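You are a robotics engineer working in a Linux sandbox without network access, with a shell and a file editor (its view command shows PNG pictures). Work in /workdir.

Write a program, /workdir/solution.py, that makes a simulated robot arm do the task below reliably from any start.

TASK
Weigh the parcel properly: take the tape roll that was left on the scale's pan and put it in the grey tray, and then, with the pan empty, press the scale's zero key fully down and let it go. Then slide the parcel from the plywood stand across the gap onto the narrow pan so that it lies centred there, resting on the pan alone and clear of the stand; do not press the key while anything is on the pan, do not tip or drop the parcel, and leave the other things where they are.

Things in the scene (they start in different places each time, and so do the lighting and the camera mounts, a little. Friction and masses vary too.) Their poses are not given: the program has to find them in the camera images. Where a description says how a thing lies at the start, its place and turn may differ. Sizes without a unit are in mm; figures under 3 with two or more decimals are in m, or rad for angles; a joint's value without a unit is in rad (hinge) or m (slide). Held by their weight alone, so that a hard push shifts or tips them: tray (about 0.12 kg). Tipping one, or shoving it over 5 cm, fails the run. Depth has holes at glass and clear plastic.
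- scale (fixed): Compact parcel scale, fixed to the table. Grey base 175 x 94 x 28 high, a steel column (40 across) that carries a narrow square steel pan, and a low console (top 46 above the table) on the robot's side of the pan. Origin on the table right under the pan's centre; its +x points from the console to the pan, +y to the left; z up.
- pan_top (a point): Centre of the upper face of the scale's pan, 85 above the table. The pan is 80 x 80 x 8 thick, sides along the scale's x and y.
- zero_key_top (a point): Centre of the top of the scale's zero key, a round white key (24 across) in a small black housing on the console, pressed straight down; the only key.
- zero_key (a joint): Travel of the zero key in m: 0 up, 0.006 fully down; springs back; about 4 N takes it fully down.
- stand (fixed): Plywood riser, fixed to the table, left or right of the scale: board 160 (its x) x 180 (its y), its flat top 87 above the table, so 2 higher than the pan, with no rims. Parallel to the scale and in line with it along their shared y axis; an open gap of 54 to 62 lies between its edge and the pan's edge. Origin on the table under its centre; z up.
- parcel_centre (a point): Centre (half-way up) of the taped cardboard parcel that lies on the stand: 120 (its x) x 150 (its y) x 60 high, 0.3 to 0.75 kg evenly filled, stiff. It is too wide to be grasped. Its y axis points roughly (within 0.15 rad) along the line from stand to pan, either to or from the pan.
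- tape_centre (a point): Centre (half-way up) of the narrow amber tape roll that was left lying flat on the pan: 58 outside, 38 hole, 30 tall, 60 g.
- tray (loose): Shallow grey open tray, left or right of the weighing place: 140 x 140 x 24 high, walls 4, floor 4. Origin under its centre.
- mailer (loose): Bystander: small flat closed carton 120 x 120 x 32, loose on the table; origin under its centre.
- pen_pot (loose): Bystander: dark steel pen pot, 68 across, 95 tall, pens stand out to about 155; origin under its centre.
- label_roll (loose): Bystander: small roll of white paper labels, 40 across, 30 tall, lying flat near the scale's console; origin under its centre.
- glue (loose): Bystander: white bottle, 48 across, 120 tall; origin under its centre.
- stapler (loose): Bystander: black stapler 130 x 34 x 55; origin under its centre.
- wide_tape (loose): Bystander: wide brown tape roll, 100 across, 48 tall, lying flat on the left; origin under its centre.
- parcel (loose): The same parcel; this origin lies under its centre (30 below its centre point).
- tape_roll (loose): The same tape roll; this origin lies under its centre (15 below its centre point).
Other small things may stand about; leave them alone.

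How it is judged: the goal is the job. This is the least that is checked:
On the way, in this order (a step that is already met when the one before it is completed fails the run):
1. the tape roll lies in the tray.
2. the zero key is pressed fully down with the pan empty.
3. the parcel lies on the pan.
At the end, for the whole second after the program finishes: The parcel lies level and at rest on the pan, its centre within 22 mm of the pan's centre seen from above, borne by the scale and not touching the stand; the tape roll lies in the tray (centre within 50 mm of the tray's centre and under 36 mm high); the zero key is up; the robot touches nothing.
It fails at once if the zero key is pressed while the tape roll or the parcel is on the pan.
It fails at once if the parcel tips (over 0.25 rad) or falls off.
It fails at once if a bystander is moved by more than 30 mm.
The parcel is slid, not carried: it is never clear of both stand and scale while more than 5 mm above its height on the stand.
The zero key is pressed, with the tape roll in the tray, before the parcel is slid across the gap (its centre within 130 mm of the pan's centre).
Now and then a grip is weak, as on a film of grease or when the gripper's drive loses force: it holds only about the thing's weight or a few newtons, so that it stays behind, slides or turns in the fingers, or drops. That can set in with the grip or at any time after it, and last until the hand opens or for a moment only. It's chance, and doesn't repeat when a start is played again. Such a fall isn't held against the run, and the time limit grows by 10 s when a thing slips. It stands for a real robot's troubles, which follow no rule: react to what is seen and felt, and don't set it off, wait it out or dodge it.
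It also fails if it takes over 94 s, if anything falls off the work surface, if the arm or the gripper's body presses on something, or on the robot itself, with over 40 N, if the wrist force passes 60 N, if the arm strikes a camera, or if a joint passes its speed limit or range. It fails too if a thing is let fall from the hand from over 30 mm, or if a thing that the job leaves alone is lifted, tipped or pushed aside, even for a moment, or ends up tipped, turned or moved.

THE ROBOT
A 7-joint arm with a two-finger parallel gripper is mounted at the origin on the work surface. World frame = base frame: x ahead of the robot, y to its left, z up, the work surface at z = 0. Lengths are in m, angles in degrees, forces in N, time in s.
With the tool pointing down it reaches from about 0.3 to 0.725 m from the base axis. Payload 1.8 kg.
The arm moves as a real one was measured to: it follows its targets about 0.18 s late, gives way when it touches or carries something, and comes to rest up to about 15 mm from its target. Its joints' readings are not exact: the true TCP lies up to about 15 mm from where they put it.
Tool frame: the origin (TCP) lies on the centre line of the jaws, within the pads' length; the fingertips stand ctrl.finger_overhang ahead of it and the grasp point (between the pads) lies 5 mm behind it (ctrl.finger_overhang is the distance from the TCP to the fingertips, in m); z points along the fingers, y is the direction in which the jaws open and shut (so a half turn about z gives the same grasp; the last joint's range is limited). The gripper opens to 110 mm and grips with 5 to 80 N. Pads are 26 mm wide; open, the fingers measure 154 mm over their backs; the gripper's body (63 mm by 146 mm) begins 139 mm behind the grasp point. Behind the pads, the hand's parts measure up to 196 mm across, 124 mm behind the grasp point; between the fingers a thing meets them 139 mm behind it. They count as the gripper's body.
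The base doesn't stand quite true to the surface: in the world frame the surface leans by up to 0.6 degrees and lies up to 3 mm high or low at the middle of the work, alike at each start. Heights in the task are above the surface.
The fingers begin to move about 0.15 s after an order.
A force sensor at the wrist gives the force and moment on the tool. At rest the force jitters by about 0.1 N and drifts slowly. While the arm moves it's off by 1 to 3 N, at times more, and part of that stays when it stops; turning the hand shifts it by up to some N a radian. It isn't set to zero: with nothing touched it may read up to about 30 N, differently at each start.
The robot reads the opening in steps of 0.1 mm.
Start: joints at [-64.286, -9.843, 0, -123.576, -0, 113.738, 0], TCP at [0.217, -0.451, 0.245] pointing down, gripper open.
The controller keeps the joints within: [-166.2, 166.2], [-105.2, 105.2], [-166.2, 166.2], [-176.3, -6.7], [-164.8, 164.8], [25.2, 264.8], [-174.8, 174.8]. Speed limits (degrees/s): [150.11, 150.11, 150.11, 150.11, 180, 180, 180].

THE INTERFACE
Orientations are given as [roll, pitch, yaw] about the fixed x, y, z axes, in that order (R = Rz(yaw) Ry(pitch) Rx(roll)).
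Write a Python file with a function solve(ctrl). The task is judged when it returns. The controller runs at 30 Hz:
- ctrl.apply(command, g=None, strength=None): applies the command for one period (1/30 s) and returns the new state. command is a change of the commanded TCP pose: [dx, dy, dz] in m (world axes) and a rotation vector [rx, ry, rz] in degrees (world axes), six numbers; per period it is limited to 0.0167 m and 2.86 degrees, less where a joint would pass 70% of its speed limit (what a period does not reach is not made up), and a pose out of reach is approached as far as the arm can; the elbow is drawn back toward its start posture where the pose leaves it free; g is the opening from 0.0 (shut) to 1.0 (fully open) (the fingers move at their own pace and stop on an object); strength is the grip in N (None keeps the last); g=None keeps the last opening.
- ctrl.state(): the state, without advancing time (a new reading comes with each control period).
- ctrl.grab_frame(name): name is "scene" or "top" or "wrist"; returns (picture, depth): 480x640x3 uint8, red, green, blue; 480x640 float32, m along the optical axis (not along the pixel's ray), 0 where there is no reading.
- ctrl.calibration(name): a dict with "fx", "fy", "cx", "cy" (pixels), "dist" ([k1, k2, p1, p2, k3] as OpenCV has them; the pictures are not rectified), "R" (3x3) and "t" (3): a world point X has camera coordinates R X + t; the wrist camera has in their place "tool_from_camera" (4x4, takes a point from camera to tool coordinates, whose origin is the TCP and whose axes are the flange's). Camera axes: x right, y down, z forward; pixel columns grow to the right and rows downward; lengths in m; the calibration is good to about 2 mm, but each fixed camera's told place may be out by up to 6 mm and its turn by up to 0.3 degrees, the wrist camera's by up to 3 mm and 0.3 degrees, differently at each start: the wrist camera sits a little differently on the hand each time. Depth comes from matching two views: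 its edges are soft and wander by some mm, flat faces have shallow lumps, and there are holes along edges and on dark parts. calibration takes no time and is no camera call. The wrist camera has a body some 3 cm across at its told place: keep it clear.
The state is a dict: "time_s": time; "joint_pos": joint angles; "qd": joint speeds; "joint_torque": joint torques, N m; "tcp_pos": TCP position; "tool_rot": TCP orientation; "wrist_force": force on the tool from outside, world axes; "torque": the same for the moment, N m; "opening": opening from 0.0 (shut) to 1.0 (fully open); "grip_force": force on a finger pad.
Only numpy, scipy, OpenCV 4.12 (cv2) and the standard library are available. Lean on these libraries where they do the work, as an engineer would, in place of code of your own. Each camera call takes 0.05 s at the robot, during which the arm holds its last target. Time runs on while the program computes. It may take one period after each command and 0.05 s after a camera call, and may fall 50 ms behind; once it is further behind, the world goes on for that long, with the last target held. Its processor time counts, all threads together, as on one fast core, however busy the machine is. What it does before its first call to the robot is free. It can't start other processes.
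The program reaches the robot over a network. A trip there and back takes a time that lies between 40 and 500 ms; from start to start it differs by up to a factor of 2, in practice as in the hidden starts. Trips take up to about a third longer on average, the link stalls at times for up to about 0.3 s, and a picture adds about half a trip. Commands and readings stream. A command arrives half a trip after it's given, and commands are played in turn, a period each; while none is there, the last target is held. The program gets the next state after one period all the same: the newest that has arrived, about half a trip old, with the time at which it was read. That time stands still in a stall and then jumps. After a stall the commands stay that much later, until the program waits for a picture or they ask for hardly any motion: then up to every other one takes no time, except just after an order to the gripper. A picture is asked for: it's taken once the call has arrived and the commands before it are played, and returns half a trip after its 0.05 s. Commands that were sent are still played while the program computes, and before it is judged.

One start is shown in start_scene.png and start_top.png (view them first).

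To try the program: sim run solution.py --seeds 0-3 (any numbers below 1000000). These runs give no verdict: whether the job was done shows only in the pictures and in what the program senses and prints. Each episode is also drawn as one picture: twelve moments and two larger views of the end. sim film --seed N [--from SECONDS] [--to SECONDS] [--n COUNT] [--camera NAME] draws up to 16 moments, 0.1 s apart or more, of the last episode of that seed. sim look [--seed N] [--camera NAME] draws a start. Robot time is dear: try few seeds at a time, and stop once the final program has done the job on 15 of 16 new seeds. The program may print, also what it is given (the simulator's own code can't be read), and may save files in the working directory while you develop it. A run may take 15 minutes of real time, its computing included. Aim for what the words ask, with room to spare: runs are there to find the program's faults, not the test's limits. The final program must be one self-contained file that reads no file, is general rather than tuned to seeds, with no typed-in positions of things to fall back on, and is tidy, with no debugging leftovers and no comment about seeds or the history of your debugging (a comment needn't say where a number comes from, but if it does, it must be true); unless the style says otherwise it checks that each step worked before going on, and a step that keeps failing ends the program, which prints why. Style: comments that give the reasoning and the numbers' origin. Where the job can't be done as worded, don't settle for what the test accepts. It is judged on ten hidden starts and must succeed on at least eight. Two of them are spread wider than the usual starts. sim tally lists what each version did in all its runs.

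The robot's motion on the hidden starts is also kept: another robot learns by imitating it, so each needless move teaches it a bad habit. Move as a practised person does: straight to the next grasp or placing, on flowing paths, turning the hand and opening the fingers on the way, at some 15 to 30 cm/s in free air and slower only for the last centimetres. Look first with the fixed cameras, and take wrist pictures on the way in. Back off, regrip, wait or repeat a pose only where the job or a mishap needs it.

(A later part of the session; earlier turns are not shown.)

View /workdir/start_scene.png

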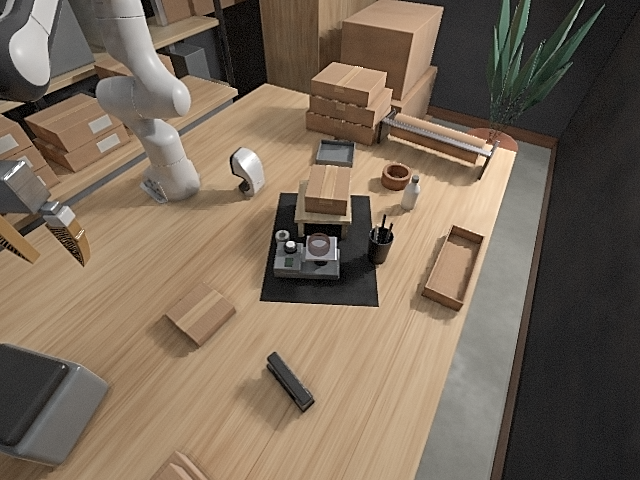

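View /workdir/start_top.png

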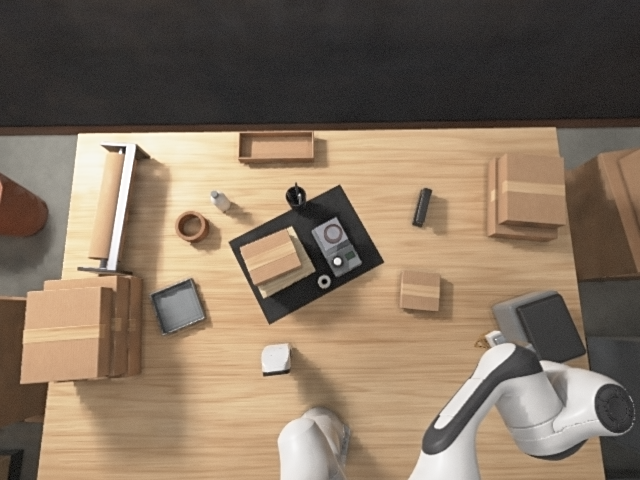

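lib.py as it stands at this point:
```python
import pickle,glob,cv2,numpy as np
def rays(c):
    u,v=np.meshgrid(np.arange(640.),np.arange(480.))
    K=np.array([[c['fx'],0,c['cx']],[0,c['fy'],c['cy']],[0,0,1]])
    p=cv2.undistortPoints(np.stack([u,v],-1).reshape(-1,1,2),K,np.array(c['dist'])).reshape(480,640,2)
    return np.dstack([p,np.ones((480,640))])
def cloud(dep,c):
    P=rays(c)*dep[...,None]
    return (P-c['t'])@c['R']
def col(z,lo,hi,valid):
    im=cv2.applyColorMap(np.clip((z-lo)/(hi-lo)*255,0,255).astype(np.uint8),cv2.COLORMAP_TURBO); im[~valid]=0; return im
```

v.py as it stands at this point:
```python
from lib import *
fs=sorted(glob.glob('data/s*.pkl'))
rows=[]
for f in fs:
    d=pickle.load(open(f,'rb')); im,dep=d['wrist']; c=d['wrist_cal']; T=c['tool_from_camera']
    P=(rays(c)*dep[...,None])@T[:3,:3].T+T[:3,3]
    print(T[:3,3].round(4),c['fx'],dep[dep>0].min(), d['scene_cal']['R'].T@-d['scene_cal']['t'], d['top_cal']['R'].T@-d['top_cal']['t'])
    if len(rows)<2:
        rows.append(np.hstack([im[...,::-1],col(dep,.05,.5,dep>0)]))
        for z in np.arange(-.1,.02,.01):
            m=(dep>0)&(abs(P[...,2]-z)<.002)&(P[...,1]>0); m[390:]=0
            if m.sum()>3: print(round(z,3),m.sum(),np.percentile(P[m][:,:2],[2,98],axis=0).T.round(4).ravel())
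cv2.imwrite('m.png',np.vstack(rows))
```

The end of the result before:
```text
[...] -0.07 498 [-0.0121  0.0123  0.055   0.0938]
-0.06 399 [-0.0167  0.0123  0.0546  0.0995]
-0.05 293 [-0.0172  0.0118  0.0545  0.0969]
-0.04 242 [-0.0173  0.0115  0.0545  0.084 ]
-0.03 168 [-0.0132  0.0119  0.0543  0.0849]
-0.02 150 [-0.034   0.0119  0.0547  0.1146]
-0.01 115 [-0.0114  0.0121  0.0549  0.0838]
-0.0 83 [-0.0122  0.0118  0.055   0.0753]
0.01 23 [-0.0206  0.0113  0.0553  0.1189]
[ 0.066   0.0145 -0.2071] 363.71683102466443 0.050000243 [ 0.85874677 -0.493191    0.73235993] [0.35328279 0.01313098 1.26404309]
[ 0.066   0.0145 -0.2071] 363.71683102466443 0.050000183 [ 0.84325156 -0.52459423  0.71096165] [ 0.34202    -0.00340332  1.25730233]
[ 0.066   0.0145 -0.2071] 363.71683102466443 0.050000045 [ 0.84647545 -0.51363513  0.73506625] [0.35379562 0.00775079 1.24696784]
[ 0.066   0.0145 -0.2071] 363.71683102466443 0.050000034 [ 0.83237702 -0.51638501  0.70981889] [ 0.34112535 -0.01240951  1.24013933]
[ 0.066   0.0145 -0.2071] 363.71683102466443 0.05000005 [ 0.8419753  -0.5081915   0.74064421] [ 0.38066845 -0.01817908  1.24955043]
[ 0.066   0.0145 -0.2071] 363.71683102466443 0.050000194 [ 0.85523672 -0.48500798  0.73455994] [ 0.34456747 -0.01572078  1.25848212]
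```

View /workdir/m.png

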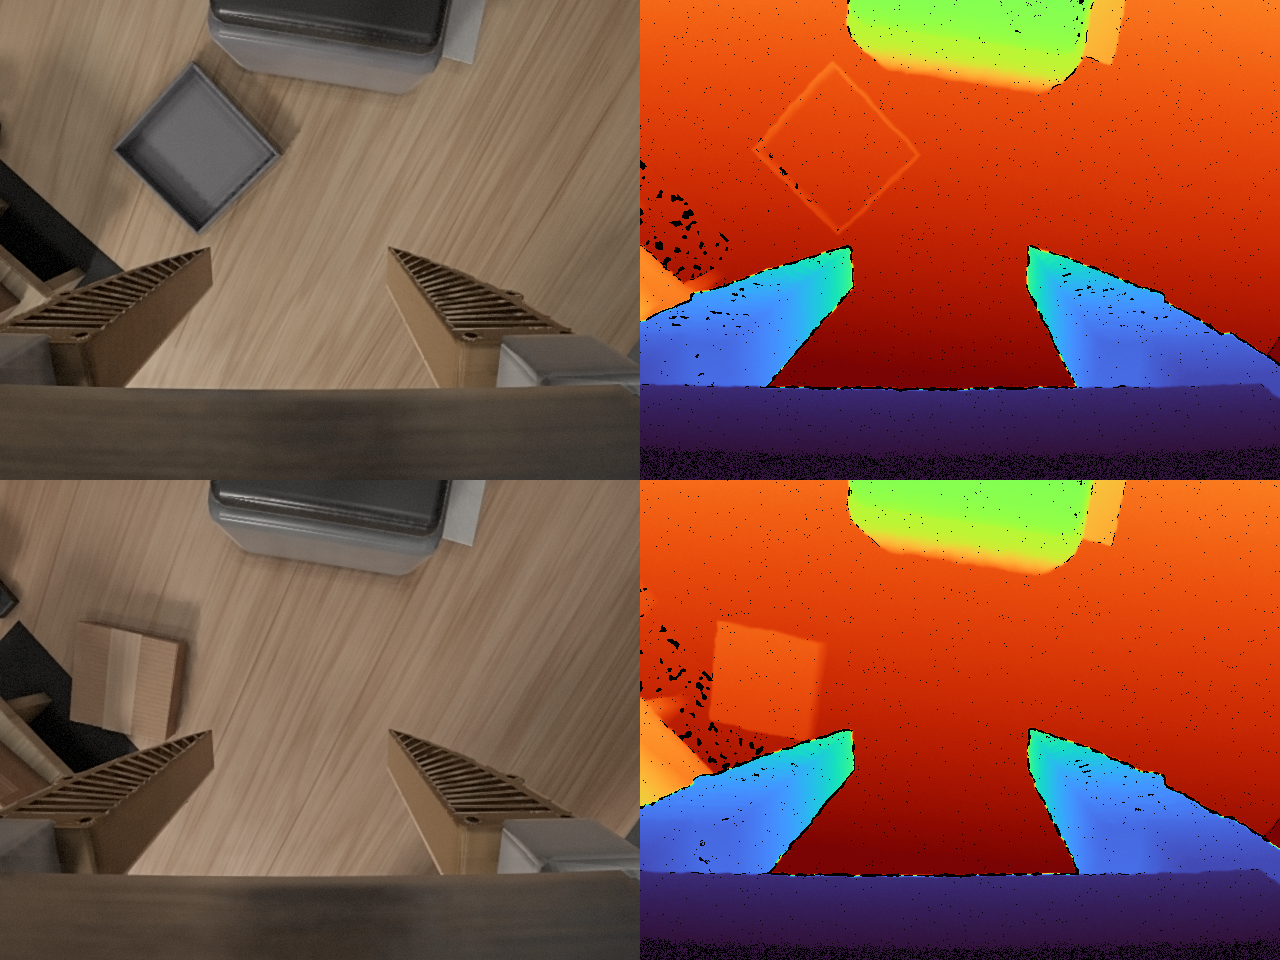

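```bash
cd /workdir; cat > per.py <<'E'
import cv2
import numpy as np
from scipy.spatial.transform import Rotation

PAN, PAN_Z = 0.080, 0.085
STAND, STAND_Z = (0.160, 0.180), 0.087
STAND_DIST = 0.188
PARCEL, PARCEL_Z = (0.120, 0.150), 0.147
CONSOLE_Z=0.046
TRAY, TRAY_Z = 0.140, 0.024

def turn(a):
    return np.array([[np.cos(a), -np.sin(a)], [np.sin(a), np.cos(a)]])
def wrap(a, period=2*np.pi):
    return (a + period/2) % period - period/2

class Lens:
    def __init__(self, cal):
        self.cal = cal
        K = np.array([[cal["fx"], 0, cal["cx"]], [0, cal["fy"], cal["cy"]], [0, 0, 1]])
        self.K, self.dist = K, np.asarray(cal["dist"], float)
        px = np.dstack(np.meshgrid(np.arange(640.), np.arange(480.)))
        xy = cv2.undistortPoints(px.reshape(-1, 1, 2), K, self.dist).reshape(480, 640, 2)
        self.rays = np.dstack([xy, np.ones((480, 640))]).astype(np.float32)

class View:
    def __init__(self, lens, picture, depth, R, origin):
        # R: camera to world
        self.lens, self.picture, self.R, self.origin = lens, picture, R, origin
        self.depth=depth
        self.hole = depth <= 0
        self.xyz = cv2.transform(lens.rays * depth[..., None], np.c_[R, origin])
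        p = self.xyz[::6, ::6][~self.hole[::6, ::6]].astype(float)
        p = p[(abs(p[:, 2]) < 0.035) & (p[:, 0] > 0.1) & (p[:, 0] < 0.85) & (abs(p[:, 1]) < 0.6)]
        A = np.c_[p[:, :2], np.ones(len(p))]
        self.plane = np.array([0, 0, np.median(p[:, 2])])
        for tol in (0.012, 0.006, 0.004):
            k = abs(A @ self.plane - p[:, 2]) < tol
            self.plane = np.linalg.lstsq(A[k], p[k, 2], rcond=None)[0]
        a, b, c = self.plane
        self.height = cv2.transform(self.xyz, np.array([[-a, -b, 1, -c]]))
        self.height[self.hole] = np.nan

    def table_z(self, xy):
        return xy @ self.plane[:2] + self.plane[2]

    def pixels(self, xy, h):
        P = (np.concatenate([xy, (self.table_z(xy) + h)[..., None]], -1) - self.origin) @ self.R
        n = P[..., :2] / P[..., 2:]
        r2 = (n * n).sum(-1, keepdims=True)
        k = self.lens.dist
        n = n * (1 + r2 * (k[0] + r2 * (k[1] + r2 * k[4])))
        return (n * self.lens.K[[0, 1], [0, 1]] + self.lens.K[:2, 2]).astype(np.float32)

    def sample(self, xy, h, image=None, border=1.0):
        image = self.height if image is None else image
        return cv2.remap(image, self.pixels(xy, h), None, cv2.INTER_NEAREST, borderValue=border)

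def grid(centre, yaw, half, step):
    hx,hy=np.broadcast_to(half,2)
    g = np.dstack(np.meshgrid(np.arange(-hx, hx + step/2, step), np.arange(-hy, hy + step/2, step), indexing="ij"))
    return g @ turn(yaw).T + centre

def coarse_parcel(v):
    m = (abs(v.height - PARCEL_Z) < 0.012).astype(np.uint8)
    m = cv2.morphologyEx(cv2.morphologyEx(m, cv2.MORPH_CLOSE, np.ones((3, 3))), cv2.MORPH_OPEN, np.ones((5, 5)))
    n, lab, st, _ = cv2.connectedComponentsWithStats(m)
    best = None
    for i in range(1, n):
        if st[i, 4] < 300: continue
        p = v.xyz[(lab == i) & (abs(v.height - PARCEL_Z) < 0.012)][:, :2]
        c, (w, l), a = cv2.minAreaRect(p)
        a = np.radians(a)
        if w > l: w, l, a = l, w, a + np.pi/2
        err = abs(w - PARCEL[0]) + abs(l - PARCEL[1])
        if best is None or err < best[0]: best = err, np.array(c), wrap(a, np.pi),w,l
    return best

def coarse_pan(v, c, yaw):
    g = grid(c, yaw, (0.13, 0.33), 0.004)
    h = v.sample(g, PAN_Z)
    m = ((abs(h - PAN_Z) < 0.012) + 0.6*np.isnan(h)).astype(np.float32)
    s = cv2.blur(m, (19, 19)) * 2 - cv2.blur(m, (31, 31)) * 1.6
    s[np.linalg.norm(g - c, axis=2) < 0.14] = -1
    i = np.unravel_index(s.argmax(), s.shape)
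    return g[i], s[i]
E
cat > v.py <<'E'
from per import *
import pickle,glob,time
from lib import col
fs=sorted(glob.glob('data/s*.pkl'))
rows=[]
for f in fs:
    d=pickle.load(open(f,'rb')); c=d['top_cal']; L=Lens(c)
    t=time.time(); v=View(L,*d['top'],c['R'].T,-c['R'].T@c['t'])
    b=coarse_parcel(v); p=coarse_pan(v,b[1],b[2]); print(v.plane.round(4),b,p,time.time()-t)
    g=grid(p[0],b[2],(.16,.3),.0015)[::-1,::-1]
    h=v.sample(g,.085); rows.append(col(np.nan_to_num(h),0,.16,~np.isnan(h)))
cv2.imwrite('m.png',np.vstack([np.hstack(rows[:4]),np.hstack(rows[4:])]))
E
python3 v.py
```

View /workdir/m.png

```text
Traceback (most recent call last):
  File "/workdir/v.py", line 9, in <module>
    b=coarse_parcel(v); p=coarse_pan(v,b[1],b[2]); print(v.plane.round(4),b,p,time.time()-t)
  File "/workdir/per.py", line 72, in coarse_parcel
    c, (w, l), a = cv2.minAreaRect(p)
                   ~~~~~~~~~~~~~~~^^^
cv2.error: OpenCV(4.12.0) /io/opencv/modules/imgproc/src/convhull.cpp:143: error: (-215:Assertion failed) total >= 0 && (depth == CV_32F || depth == CV_32S) in function 'convexHull'
```

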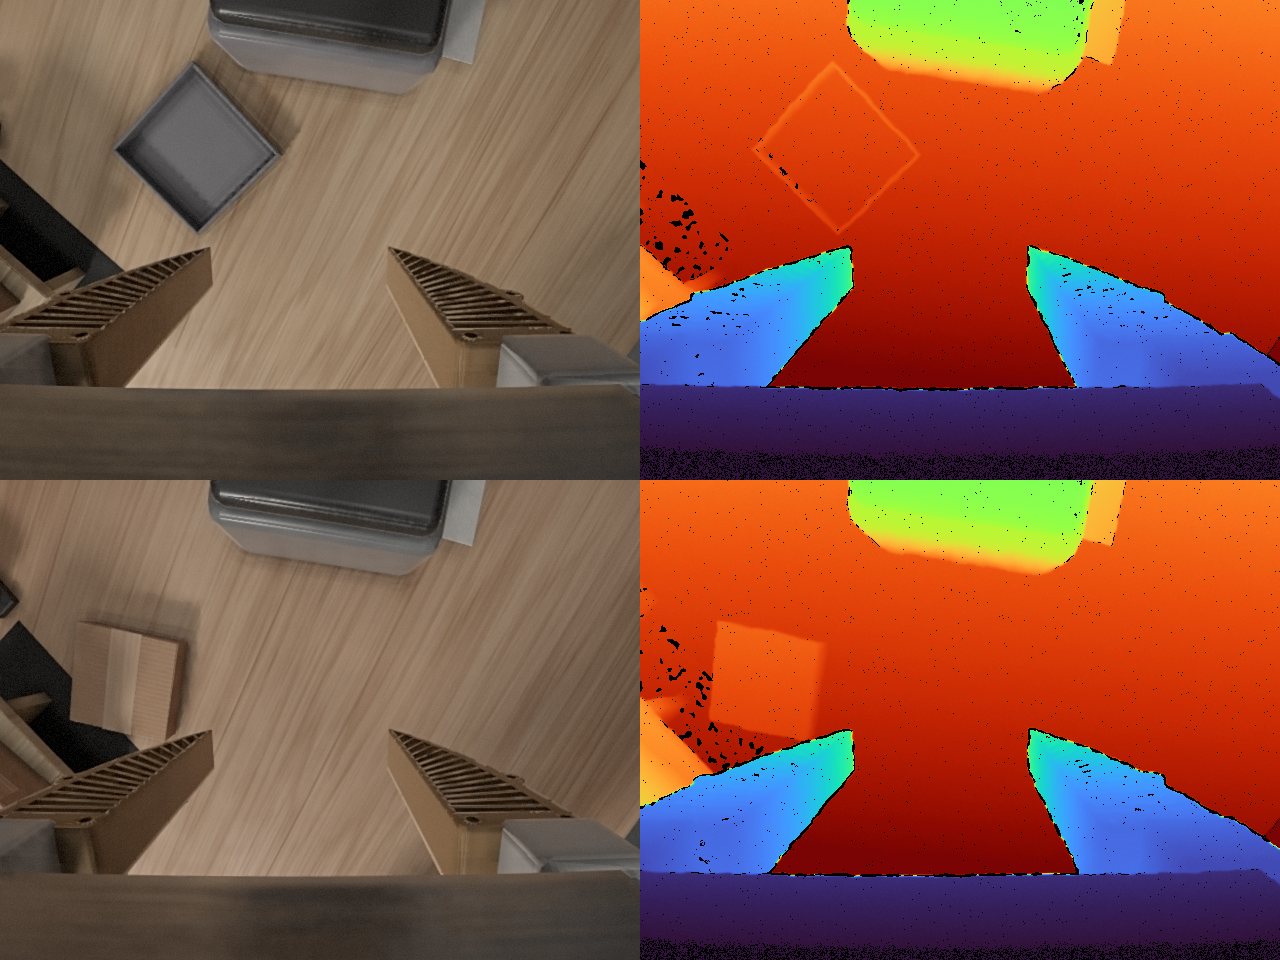

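```bash
cd /workdir; python3 -c "
import pickle,glob
d=pickle.load(open(glob.glob('data/s*')[0],'rb'));print(d['top'][1].dtype)"; sed -i 's/cv2.minAreaRect(p)/cv2.minAreaRect(p.astype(np.float32))/; s/        if st\[i, 4\] < 300: continue/        if st[i, 4] < 300: continue/' per.py; sed -i 's/^        c, (w, l), a = cv2.minA/        if len(p)<200: continue\n&/' per.py; python3 v.py
```

View /workdir/m.png

```text
float32
[-0.0001 -0.0121  0.0024] (0.0005267667770385842, array([ 0.55534446, -0.18161249]), np.float64(-0.3991310152054286), 0.12005038559436798, 0.1504763811826706) (array([ 0.61317332, -0.00847722]), np.float32(1.051801)) 0.041214704513549805
[-0.0001 -0.0077 -0.0007] (0.0016840216517448325, array([ 0.49726626, -0.17863341]), np.float64(-0.3349271281716355), 0.11937909573316574, 0.14893688261508942) (array([ 0.58542275, -0.01660738]), np.float32(1.0904732)) 0.029098033905029297
[ 0.0028 -0.0084  0.0001] (0.004728342890739451, array([ 0.49553591, -0.16764367]), np.float64(-0.48337146101654316), 0.12247519195079803, 0.1522531509399414) (array([ 0.59623771, -0.00591813]), np.float32(1.0447569)) 0.02641129493713379
[-0.002  -0.0043 -0.0049] (0.001067650020122518, array([0.67900056, 0.05882645]), np.float64(0.33857535925942117), 0.11962557584047318, 0.1493067741394043) (array([0.61910829, 0.23493129]), np.float32(1.0965817)) 0.033390045166015625
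[-0.0003 -0.0082 -0.0058] (0.0009451699256896873, array([0.5700841 , 0.24357587]), np.float64(0.07419800655793973), 0.11979997158050537, 0.14925485849380493) (array([0.57907485, 0.04168688]), np.float32(1.1385779)) 0.028676271438598633
[ 0.0046 -0.0093 -0.0082] (0.0017691615223884571, array([ 0.53117049, -0.1316407 ]), np.float64(0.10446620553912744), 0.12088411301374435, 0.1491149514913559) (array([0.53365516, 0.05563937]), np.float32(1.1022365)) 0.0537724494934082
[ 0.0014 -0.0108 -0.0077] (0.003692985773086549, array([0.49427414, 0.02085694]), np.float64(-0.030127276147630333), 0.11685334146022797, 0.15054632723331451) (array([ 0.49842579, -0.17335625]), np.float32(1.0952728)) 0.03721165657043457
[-0.     -0.0061 -0.0086] (0.003707236349582671, array([ 0.65069854, -0.12551002]), np.float64(-0.24446473910576927), 0.12095808237791061, 0.14725084602832794) (array([0.70639672, 0.03992792]), np.float32(1.0537128)) 0.03121161460876465
```

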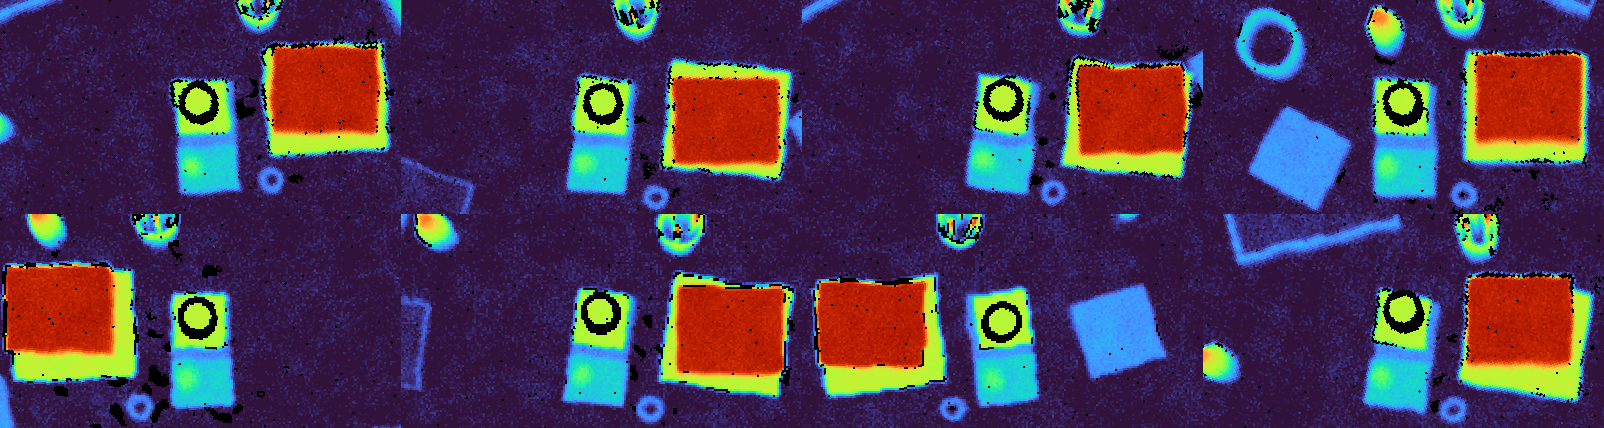

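```bash
cd /workdir; (cat per.py; cat <<'E'
import pickle,os
DT=1/30
def rot(q):
    return Rotation.from_euler("ZYX",[q[3],-q[4],np.pi])
class Arm:
    def __init__(s,ctrl):
        s.c=ctrl; st=ctrl.state(); s.q=np.r_[st['tcp_pos'],np.radians(st['tool_rot'][2]),0]; s.log=[]; s.pics=[]
    def step(s,q,g=None,f=None):
        st=s.c.apply(np.r_[q[:3]-s.q[:3],(rot(q)*rot(s.q).inv()).as_rotvec(degrees=True)],g,f); s.q=np.array(q); s.log.append((s.q,st))
    def move(s,legs,g=None):
        pts=[s.q]
        for q,v in legs:
            q=np.array(q); d=q-pts[-1]; n=int(np.ceil(max(np.linalg.norm(d[:3])/v,abs(d[3:]).max()/1.3)/DT))
            pts+=list(np.linspace(pts[-1],q,n+1)[1:])
        w=np.hanning(15)[1:-1]; w/=w.sum()
        P=np.pad(np.array(pts),((11,12),(0,0)),'edge')
        for i in range(len(P)-12): s.step(w@P[i:i+13],g)
    def hold(s,t):
        for i in range(int(t/DT)): s.step(s.q)
    def pic(s):
        a=s.c.state(); f=s.c.grab_frame('wrist'); s.pics.append((f,a,s.c.state()))
def solve(ctrl):
    c=ctrl.calibration('top'); top=ctrl.grab_frame('top')
    v=View(Lens(c),*top,c['R'].T,-c['R'].T@c['t'])
    _,pc,py,_,_=coarse_parcel(v); pan,_=coarse_pan(v,pc,py)
    side=np.sign((pan-pc)@turn(py)[:,1]); yaw=py+side*np.pi/2; u=turn(yaw)[:,0]
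    a=Arm(ctrl)
    a.move([(np.r_[pan,0.2,yaw,0],.25)],.75); a.pic(); a.hold(1); a.pic()
    a.move([(np.r_[pan,0.15,yaw,0],.1)],.75); a.hold(.7); a.pic()
    k=pan+turn(py)@[-.09,.02]
    a.move([(np.r_[k,0.15,yaw,0],.1)],0); a.hold(.7); a.pic()
    a.move([(np.r_[k,0.21,yaw,0],.2),(np.r_[pc-.11*u,0.2,yaw,.2],.2)],.75); a.hold(.7); a.pic()
    a.move([(np.r_[pc-.11*u,0.125,yaw,.2],.1)],.75); a.hold(.7); a.pic()
    pickle.dump(dict(top=top,top_cal=c,wrist_cal=ctrl.calibration('wrist'),log=a.log,pics=a.pics,pan=pan,pc=pc,py=py),open('data/p%d.pkl'%(pan[0]*1000),'wb'))
    print(pan)
E
) > probe.py; sim run probe.py --seeds 0-2; ls data pics
```

```text
seed 0: ran (14.65 s)
  peaks (forces smoothed over 0.04 s; joint_speed as a share of its limit): {'wrist_N': 1.85, 'joint_speed': 0.18}
  printed:
    [ 0.58211412 -0.01895174]
seed 1: ran (15.62 s)
  peaks (forces smoothed over 0.04 s; joint_speed as a share of its limit): {'wrist_N': 2.98, 'joint_speed': 0.32}
  printed:
    [0.62045549 0.23627298]
seed 2: ran (14.84 s)
  peaks (forces smoothed over 0.04 s; joint_speed as a share of its limit): {'wrist_N': 1.82, 'joint_speed': 0.18}
  printed:
    [ 0.59937026 -0.0066359 ]
seed 0 drawn, picture: /workdir/pics/film_11_0.png
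seed 1 drawn, picture: /workdir/pics/film_11_1.png
seed 2 drawn, picture: /workdir/pics/film_11_2.png
3 run
data:
p582.pkl
p599.pkl
p620.pkl
s0_16572.pkl
s1_80317.pkl
s2_29769.pkl
s3_89742.pkl
s4_81606.pkl
s5_98524.pkl
s6_39514.pkl
s7_75436.pkl

pics:
film_11_0.png
film_11_1.png
film_11_2.png
look_1.png
```

```bash
cd /workdir; cat > v.py <<'E'
from lib import *
np.set_printoptions(precision=1,suppress=True,linewidth=200)
d=pickle.load(open('data/p620.pkl','rb'))
for q,s in d['log'][::5]:
    print('%.2f'%s['time_s'],q[:3]*1e3,(s['tcp_pos']-q[:3])*1e3,s['tool_rot'],np.degrees(q[3:]),s['wrist_force'],'%.2f'%s['opening'],s['joint_pos'][[0,3,6]])
for f,a,b in d['pics']: print(a['time_s'],b['time_s'])
rows=[np.hstack([f[0][...,::-1],col(f[1],.1,.5,f[1]>0)]) for f,a,b in d['pics']]
cv2.imwrite('m.png',np.vstack([rows[i] for i in (1,3,4)]))
cv2.imwrite('m2.png',np.vstack([rows[i] for i in (2,5)]))
E
python3 v.py
```

View /workdir/m.png

View /workdir/m2.png

View /workdir/pics/film_11_1.png

```text
0.16 [ 217.2 -450.8  246.1] [-0. -0.  0.] [-180.    -0.1  -64.3] [-64.3   0. ] [ 1.5 -9.5 -4.3] 1.00 [ -64.3 -123.5   -0. ]
0.33 [ 221.5 -443.5  245.6] [-4.3 -7.4  0.5] [-180.    -0.1  -64.3] [-62.4   0. ] [ 1.5 -9.5 -4.3] 1.00 [ -64.3 -123.5    0. ]
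0.49 [ 238.2 -415.   243.7] [-19.5 -35.1   2.4] [180.   -0.1 -64.1] [-55.3   0. ] [ 0.4 -9.7 -3.6] 0.77 [ -64.2 -123.5   -0. ]
0.66 [ 259.1 -379.3  241.3] [-28.1 -58.9   2.9] [179.9   0.2 -60.1] [-46.3   0. ] [  0.9 -10.7  -4.9] 0.75 [ -63.  -124.3   -2.1]
0.82 [ 280.1 -343.5  238.9] [-26.5 -63.9   2.7] [179.5   0.6 -52.3] [-37.2   0. ] [ 1.2 -9.9 -5. ] 0.75 [ -60.4 -127.    -5.7]
0.99 [ 301.2 -307.7  236.5] [-24.7 -61.9   4.1] [179.1   0.8 -43.4] [-28.2   0. ] [ 2.2 -9.7 -3.8] 0.75 [ -57.1 -130.1   -9.8]
1.16 [ 322.2 -271.9  234.1] [-25.2 -59.6   5.3] [179.1   1.  -34.4] [-19.2   0. ] [ 0.5 -9.9 -6.1] 0.75 [ -53.6 -133.   -14.2]
1.32 [ 343.2 -236.1  231.7] [-26.7 -58.1   5.5] [179.3   1.1 -25.4] [-10.2   0. ] [ 2.5 -8.8 -3.5] 0.75 [ -49.9 -135.3  -18.6]
1.49 [ 364.2 -200.4  229.3] [-27.9 -57.    5.3] [179.4   1.3 -16.4] [-1.2  0. ] [ 1.6 -8.3 -3.9] 0.75 [ -46.  -136.8  -22.8]
1.66 [ 385.2 -164.6  226.9] [-28.2 -56.5   5. ] [179.5   1.3  -7.4] [7.8 0. ] [ 1.1 -6.6 -5.1] 0.75 [ -41.8 -137.7  -26.7]
1.82 [ 406.2 -128.8  224.5] [-28.8 -56.1   5.1] [179.5   1.2   1.6] [16.8  0. ] [ 2.7 -7.4 -2.4] 0.75 [ -37.6 -138.1  -30.5]
1.99 [427.2 -93.  222.1] [-31.2 -55.6   7. ] [179.3   1.   10.6] [25.9  0. ] [ 1.6 -8.1 -4.2] 0.75 [ -33.4 -138.1  -34.3]
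2.16 [448.2 -57.2 219.7] [-35.6 -55.2   7. ] [178.9   0.8  19.6] [34.9  0. ] [ 3.1 -6.8 -5. ] 0.75 [ -29.2 -138.1  -38. ]
2.33 [469.2 -21.4 217.3] [-40.2 -55.4   4.6] [178.7   0.8  28.5] [43.9  0. ] [ 2.  -7.7 -3.7] 0.75 [ -25.2 -137.5  -41.8]
2.49 [490.2  14.4 214.9] [-41.5 -55.    4.1] [178.9   0.6  37.4] [52.9  0. ] [ 2.2 -7.1 -4.4] 0.75 [ -21.5 -135.5  -45.7]
2.66 [511.2  50.2 212.5] [-41.9 -53.1   4.5] [179.2   0.1  46.3] [61.9  0. ] [ 1.9 -7.5 -2.2] 0.75 [ -18.  -132.6  -49.9]
2.83 [532.2  86.  210.1] [-42.7 -50.9   4.9] [179.6  -0.3  55.1] [70.9  0. ] [ 0.9 -8.1 -3.4] 0.75 [ -14.8 -129.   -54.1]
2.99 [553.2 121.7 207.7] [-43.6 -51.4   5.2] [179.6  -0.4  64.1] [79.9  0. ] [-0.2 -7.9 -4.6] 0.75 [ -11.6 -124.8  -58.3]
3.16 [574.2 157.5 205.3] [-43.2 -52.    5.2] [179.4  -0.4  73.1] [89.  0.] [ 2.  -8.4 -4.1] 0.75 [  -8.6 -120.1  -62.6]
3.33 [595.2 193.3 202.9] [-41.8 -52.1   4.9] [178.9  -0.5  82.2] [98.  0.] [ 0.4 -7.  -5.3] 0.75 [  -5.5 -114.8  -67.1]
3.49 [613.7 224.8 200.8] [-39.8 -48.2   4.4] [178.8  -0.4  91.2] [105.9   0. ] [ 0.4 -8.4 -5.6] 0.75 [  -2.4 -108.6  -72. ]
3.66 [620.3 236.  200. ] [-27.2 -25.1   2.8] [178.9  -0.4  99.8] [108.7   0. ] [ 0.6 -7.  -5.4] 0.75 [   0.7 -101.8  -76.9]
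3.98 [620.5 236.3 200. ] [-8.3  5.6 -3.2] [179.4  -0.9 106.7] [108.8   0. ] [ 0.3 -6.9 -4.7] 0.75 [  3.9 -94.1 -81.3]
4.15 [620.5 236.3 200. ] [-5.5  2.9 -2.5] [179.5  -0.8 107. ] [108.8   0. ] [ 0.5 -8.  -4.1] 0.75 [  4.3 -93.4 -82. ]
4.32 [620.5 236.3 200. ] [-3.7  0.7 -1.5] [179.4  -0.5 107.2] [108.8   0. ] [ 0.6 -7.7 -4.3] 0.75 [  5.1 -93.1 -82.3]
4.48 [620.5 236.3 200. ] [-3.   0.  -1.8] [179.4  -0.1 107.3] [108.8   0. ] [ 0.2 -7.5 -4.3] 0.75 [  6.1 -93.  -82.5]
4.65 [620.5 236.3 200. ] [-2.3 -0.9 -2.3] [179.4   0.3 107.4] [108.8   0. ] [ 0.5 -7.9 -4.2] 0.75 [  7.1 -92.9 -82.6]
4.82 [620.5 236.3 200. ] [-1.5 -2.2 -2.7] [179.4   0.6 107.5] [108.8   0. ] [ 0.3 -7.4 -4.3] 0.75 [  8.  -92.9 -82.7]
5.14 [620.5 236.3 199.6] [-0.6 -3.3 -2.6] [179.4   0.9 107.5] [108.8   0. ] [ 0.4 -7.7 -4.1] 0.75 [  9.4 -92.7 -83. ]
5.31 [620.5 236.3 192.8] [-0.5 -3.3  4. ] [179.4   0.9 107.5] [108.8   0. ] [ 0.3 -7.5 -3.9] 0.75 [  9.7 -92.7 -83.1]
5.47 [620.5 236.3 178.1] [-0.6 -3.6 17.9] [179.5   0.9 107.5] [108.8   0. ] [ 0.3 -7.7 -3.6] 0.75 [ 10.4 -92.7 -83.3]
5.64 [620.5 236.3 162.6] [-1.3 -3.9 27.3] [179.9   1.  107.5] [108.8   0. ] [ 0.7 -7.5 -3.8] 0.75 [ 11.1 -92.7 -83.4]
5.81 [620.5 236.3 151.9] [ 0.2 -3.  23.7] [-179.9    0.9  107.6] [108.8   0. ] [ 0.1 -7.9 -4.3] 0.75 [ 11.7 -93.2 -83.5]
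5.97 [620.5 236.3 150. ] [ 0.9 -2.6  9.1] [-179.7    0.9  107.6] [108.8   0. ] [-0.7 -7.9 -5.1] 0.75 [ 12.3 -94.  -83.5]
6.14 [620.5 236.3 150. ] [ 0.9 -2.6  0.8] [-179.6    0.9  107.6] [108.8   0. ] [ 0.5 -7.3 -4.9] 0.75 [ 12.9 -94.4 -83.6]
6.31 [620.5 236.3 150. ] [ 1.2 -2.3  0.3] [-179.6    0.9  107.6] [108.8   0. ] [ 0.2 -7.6 -4.2] 0.75 [ 13.4 -94.5 -83.8]
6.47 [620.5 236.3 150. ] [ 1.3 -2.2  0.1] [-179.6    0.8  107.6] [108.8   0. ] [ 0.2 -7.5 -4.3] 0.75 [ 13.8 -94.5 -83.9]
6.64 [620.5 236.3 150. ] [ 1.4 -2.1 -0.2] [-179.6    0.8  107.6] [108.8   0. ] [ 0.2 -7.6 -4.2] 0.75 [ 14.3 -94.5 -84.1]
6.97 [619.4 236.2 150. ] [ 2.4 -2.  -0.5] [-179.6    0.9  107.6] [108.8   0. ] [ 0.2 -7.5 -4.2] 0.75 [ 14.9 -94.5 -84.3]
7.14 [610.2 235.2 150. ] [11.7 -1.  -0.6] [-179.6    0.9  107.6] [108.8   0. ] [ 0.4 -7.5 -4.2] 0.60 [ 15.1 -94.5 -84.3]
7.31 [594.3 233.4 150. ] [26.2  1.6 -1.2] [-179.6    0.8  107.6] [108.8   0. ] [ 0.6 -8.  -4.1] 0.06 [ 15.4 -94.8 -84.4]
7.47 [577.9 231.6 150. ] [33.7  4.  -2.7] [-179.5    0.7  107.8] [108.8   0. ] [ 0.9 -7.7 -3.4] 0.00 [ 15.8 -97.  -84.4]
7.64 [561.5 229.8 150. ] [35.3  5.4 -2.5] [-179.4    0.7  108.1] [108.8   0. ] [-0.  -7.8 -4.1] 0.00 [  16.3 -100.5  -84.4]
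7.81 [545.2 228.  150. ] [35.2  5.5 -1.4] [-179.4    0.7  108.3] [108.8   0. ] [-0.  -7.2 -3.2] 0.00 [  16.7 -104.4  -84.4]
7.97 [532.2 226.6 150. ] [31.5  4.7 -1. ] [-179.3    0.8  108.5] [108.8   0. ] [ 0.8 -7.3 -3.5] 0.00 [  17.2 -108.2  -84.4]
8.14 [528.8 226.2 150. ] [19.1  2.8 -1. ] [-179.3    0.8  108.8] [108.8   0. ] [ 0.3 -7.5 -3.9] 0.00 [  17.6 -111.7  -84.4]
8.31 [528.8 226.2 150. ] [ 8.8  0.8 -0.7] [-179.3    0.8  108.9] [108.8   0. ] [-0.6 -7.3 -3.9] 0.00 [  18.  -114.1  -84.4]
8.47 [528.8 226.2 150. ] [ 5.9 -0.7 -0.5] [-179.4    0.9  108.8] [108.8   0. ] [ 0.3 -7.6 -4.4] 0.00 [  18.2 -114.9  -84.4]
8.64 [528.8 226.2 150. ] [ 5.7 -1.5 -1. ] [-179.4    0.9  108.8] [108.8   0. ] [ 0.2 -7.6 -4.2] 0.00 [  18.5 -115.1  -84.4]
8.81 [528.8 226.2 150. ] [ 5.7 -1.7 -1.3] [-179.4    0.9  108.7] [108.8   0. ] [ 0.4 -7.5 -4.2] 0.00 [  18.7 -115.1  -84.4]
9.13 [528.8 226.2 150.9] [ 5.7 -1.5 -2.2] [-179.4    0.9  108.7] [108.8   0. ] [ 0.3 -7.5 -4.2] 0.00 [  19.1 -115.1  -84.4]
9.30 [528.8 226.2 165.4] [  5.7  -1.5 -16.6] [-179.5    0.9  108.7] [108.8   0. ] [ 0.4 -7.4 -4.3] 0.07 [  19.2 -115.1  -84.4]
9.47 [529.9 224.6 194.6] [  5.6   0.5 -42.1] [-179.8    0.9  108.6] [108.8   0.1] [ 0.4 -7.1 -5.4] 0.62 [  19.3 -115.1  -84.4]
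9.63 [540.4 209.3 208.5] [ -5.8  14.5 -38.2] [179.8   0.9 108.5] [108.8   0.7] [-0.8 -7.7 -5.1] 0.75 [  19.5 -114.7  -84.4]
9.80 [558.4 182.9 208.4] [-21.1  33.9 -11. ] [179.4   0.7 107.9] [108.8   1.8] [-0.2 -7.3 -1.3] 0.75 [  19.5 -113.1  -84.9]
9.97 [576.9 155.8 207.4] [-28.2  40.4   2.4] [179.1  -0.  107.6] [108.8   3. ] [-0.5 -6.5 -4.7] 0.75 [  18.6 -111.7  -87.9]
10.13 [595.4 128.7 206.4] [-31.6  35.9   3.4] [179.2  -1.1 107.3] [108.8   4.1] [ 1.2 -8.  -3.6] 0.75 [  16.4 -110.5  -92.2]
10.30 [613.9 101.6 205.4] [-33.1  33.4   1.6] [179.3  -2.2 107.2] [108.8   5.3] [ 2.5 -9.1 -4. ] 0.75 [  14.  -108.3  -96.5]
10.47 [632.4  74.6 204.4] [-34.3  34.1   0.5] [179.5  -3.3 107.2] [108.8   6.4] [ 0.7 -7.9 -4.1] 0.75 [  11.6 -105.2 -100.4]
10.63 [650.9  47.5 203.4] [-35.6  35.2   0.6] [179.6  -4.4 107.2] [108.8   7.6] [ 0.9 -7.9 -5.3] 0.75 [   9.  -101.3 -104.2]
10.80 [669.5  20.4 202.4] [-36.9  35.7   1.1] [179.8  -5.5 107.2] [108.8   8.7] [-0.6 -6.1 -4.6] 0.75 [   6.3  -96.8 -107.6]
10.97 [688.   -6.7 201.4] [-38.2  36.2   1.3] [179.9  -6.6 107.1] [108.8   9.9] [ 0.5 -7.3 -2.5] 0.75 [   3.4  -91.5 -110.8]
11.13 [705.3 -32.1 200.5] [-38.3  35.    1.5] [-179.9   -7.7  107.1] [108.8  10.9] [ 0.3 -7.3 -4.5] 0.75 [   0.5  -85.1 -113.6]
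11.30 [713.4 -43.9 200. ] [-29.5  19.9   1.1] [-179.6   -8.8  107. ] [108.8  11.4] [-0.1 -7.  -3.6] 0.75 [  -2.3  -77.6 -115.9]
11.47 [713.9 -44.6 200. ] [-16.2  -0.6  -1. ] [-179.4   -9.6  107. ] [108.8  11.5] [ 1.6 -9.3 -4.7] 0.75 [  -4.6  -70.5 -117.5]
11.63 [713.9 -44.6 200. ] [-8.8 -6.1 -3.7] [-179.3  -10.   107.1] [108.8  11.5] [ 0.2 -8.7 -4.4] 0.75 [  -5.7  -66.8 -117.8]
11.80 [713.9 -44.6 200. ] [-5.6 -1.8 -3.2] [-179.5  -10.3  107.5] [108.8  11.5] [ 0.7 -7.4 -4.2] 0.75 [  -5.9  -65.5 -117.8]
11.97 [713.9 -44.6 200. ] [-4.4  1.3 -1.2] [-179.7  -10.5  107.8] [108.8  11.5] [ 0.9 -8.3 -3.9] 0.75 [  -6.1  -65.1 -117.8]
12.29 [713.9 -44.6 200. ] [-4.1  2.2 -0.2] [-179.9  -10.9  107.8] [108.8  11.5] [ 0.5 -8.  -3.9] 0.75 [  -6.8  -65.  -117.8]
12.46 [713.9 -44.6 196.6] [-4.   2.5  3. ] [-180.   -11.1  107.8] [108.8  11.5] [ 0.4 -8.  -3.8] 0.75 [  -7.   -65.  -117.8]
12.62 [713.9 -44.6 183.7] [-4.1  3.3 15.4] [-180.   -11.2  107.9] [108.8  11.5] [ 0.4 -7.8 -3.4] 0.75 [  -7.1  -65.  -117.8]
12.79 [713.9 -44.6 167.4] [-4.7  4.1 26.6] [-179.7  -11.5  107.8] [108.8  11.5] [-0.3 -8.2 -3.1] 0.75 [  -7.3  -65.  -117.8]
12.96 [713.9 -44.6 151.1] [-2.1  4.  29.9] [-179.7  -11.7  107.6] [108.8  11.5] [ 1.  -7.3 -2.5] 0.75 [  -7.6  -65.2 -117.8]
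13.12 [713.9 -44.6 135.2] [ 0.1  4.1 27.7] [-179.6  -11.8  107.3] [108.8  11.5] [ 0.8 -6.9 -3.2] 0.75 [  -7.7  -66.4 -117.8]
13.29 [713.9 -44.6 126. ] [ 1.7  1.4 21.8] [-179.7  -11.6  107.2] [108.8  11.5] [ 1.1 -7.5 -3.6] 0.75 [  -7.9  -67.7 -118. ]
13.46 [713.9 -44.6 125. ] [1.2 1.8 8.8] [-179.6  -11.6  107.2] [108.8  11.5] [ 0.7 -9.2 -3.5] 0.75 [  -8.1  -69.  -118.1]
13.62 [713.9 -44.6 125. ] [1.1 1.7 3.2] [-179.6  -11.6  107.2] [108.8  11.5] [ 0.8 -8.8 -3.7] 0.75 [  -8.2  -69.5 -118.2]
13.79 [713.9 -44.6 125. ] [1.1 1.7 3.1] [-179.6  -11.6  107.3] [108.8  11.5] [ 0.7 -8.6 -3.4] 0.75 [  -8.4  -69.5 -118.2]
13.96 [713.9 -44.6 125. ] [1.1 1.8 3.2] [-179.6  -11.6  107.3] [108.8  11.5] [ 0.6 -8.5 -3.6] 0.75 [  -8.5  -69.5 -118.2]
14.12 [713.9 -44.6 125. ] [1.1 1.8 3.2] [-179.6  -11.6  107.4] [108.8  11.5] [ 0.8 -8.5 -3.7] 0.75 [  -8.6  -69.5 -118.2]
3.725 3.8833
4.8833 5.0417
6.675 6.8417
8.875 9.0333
12.1 12.2583
14.125 14.2917
```

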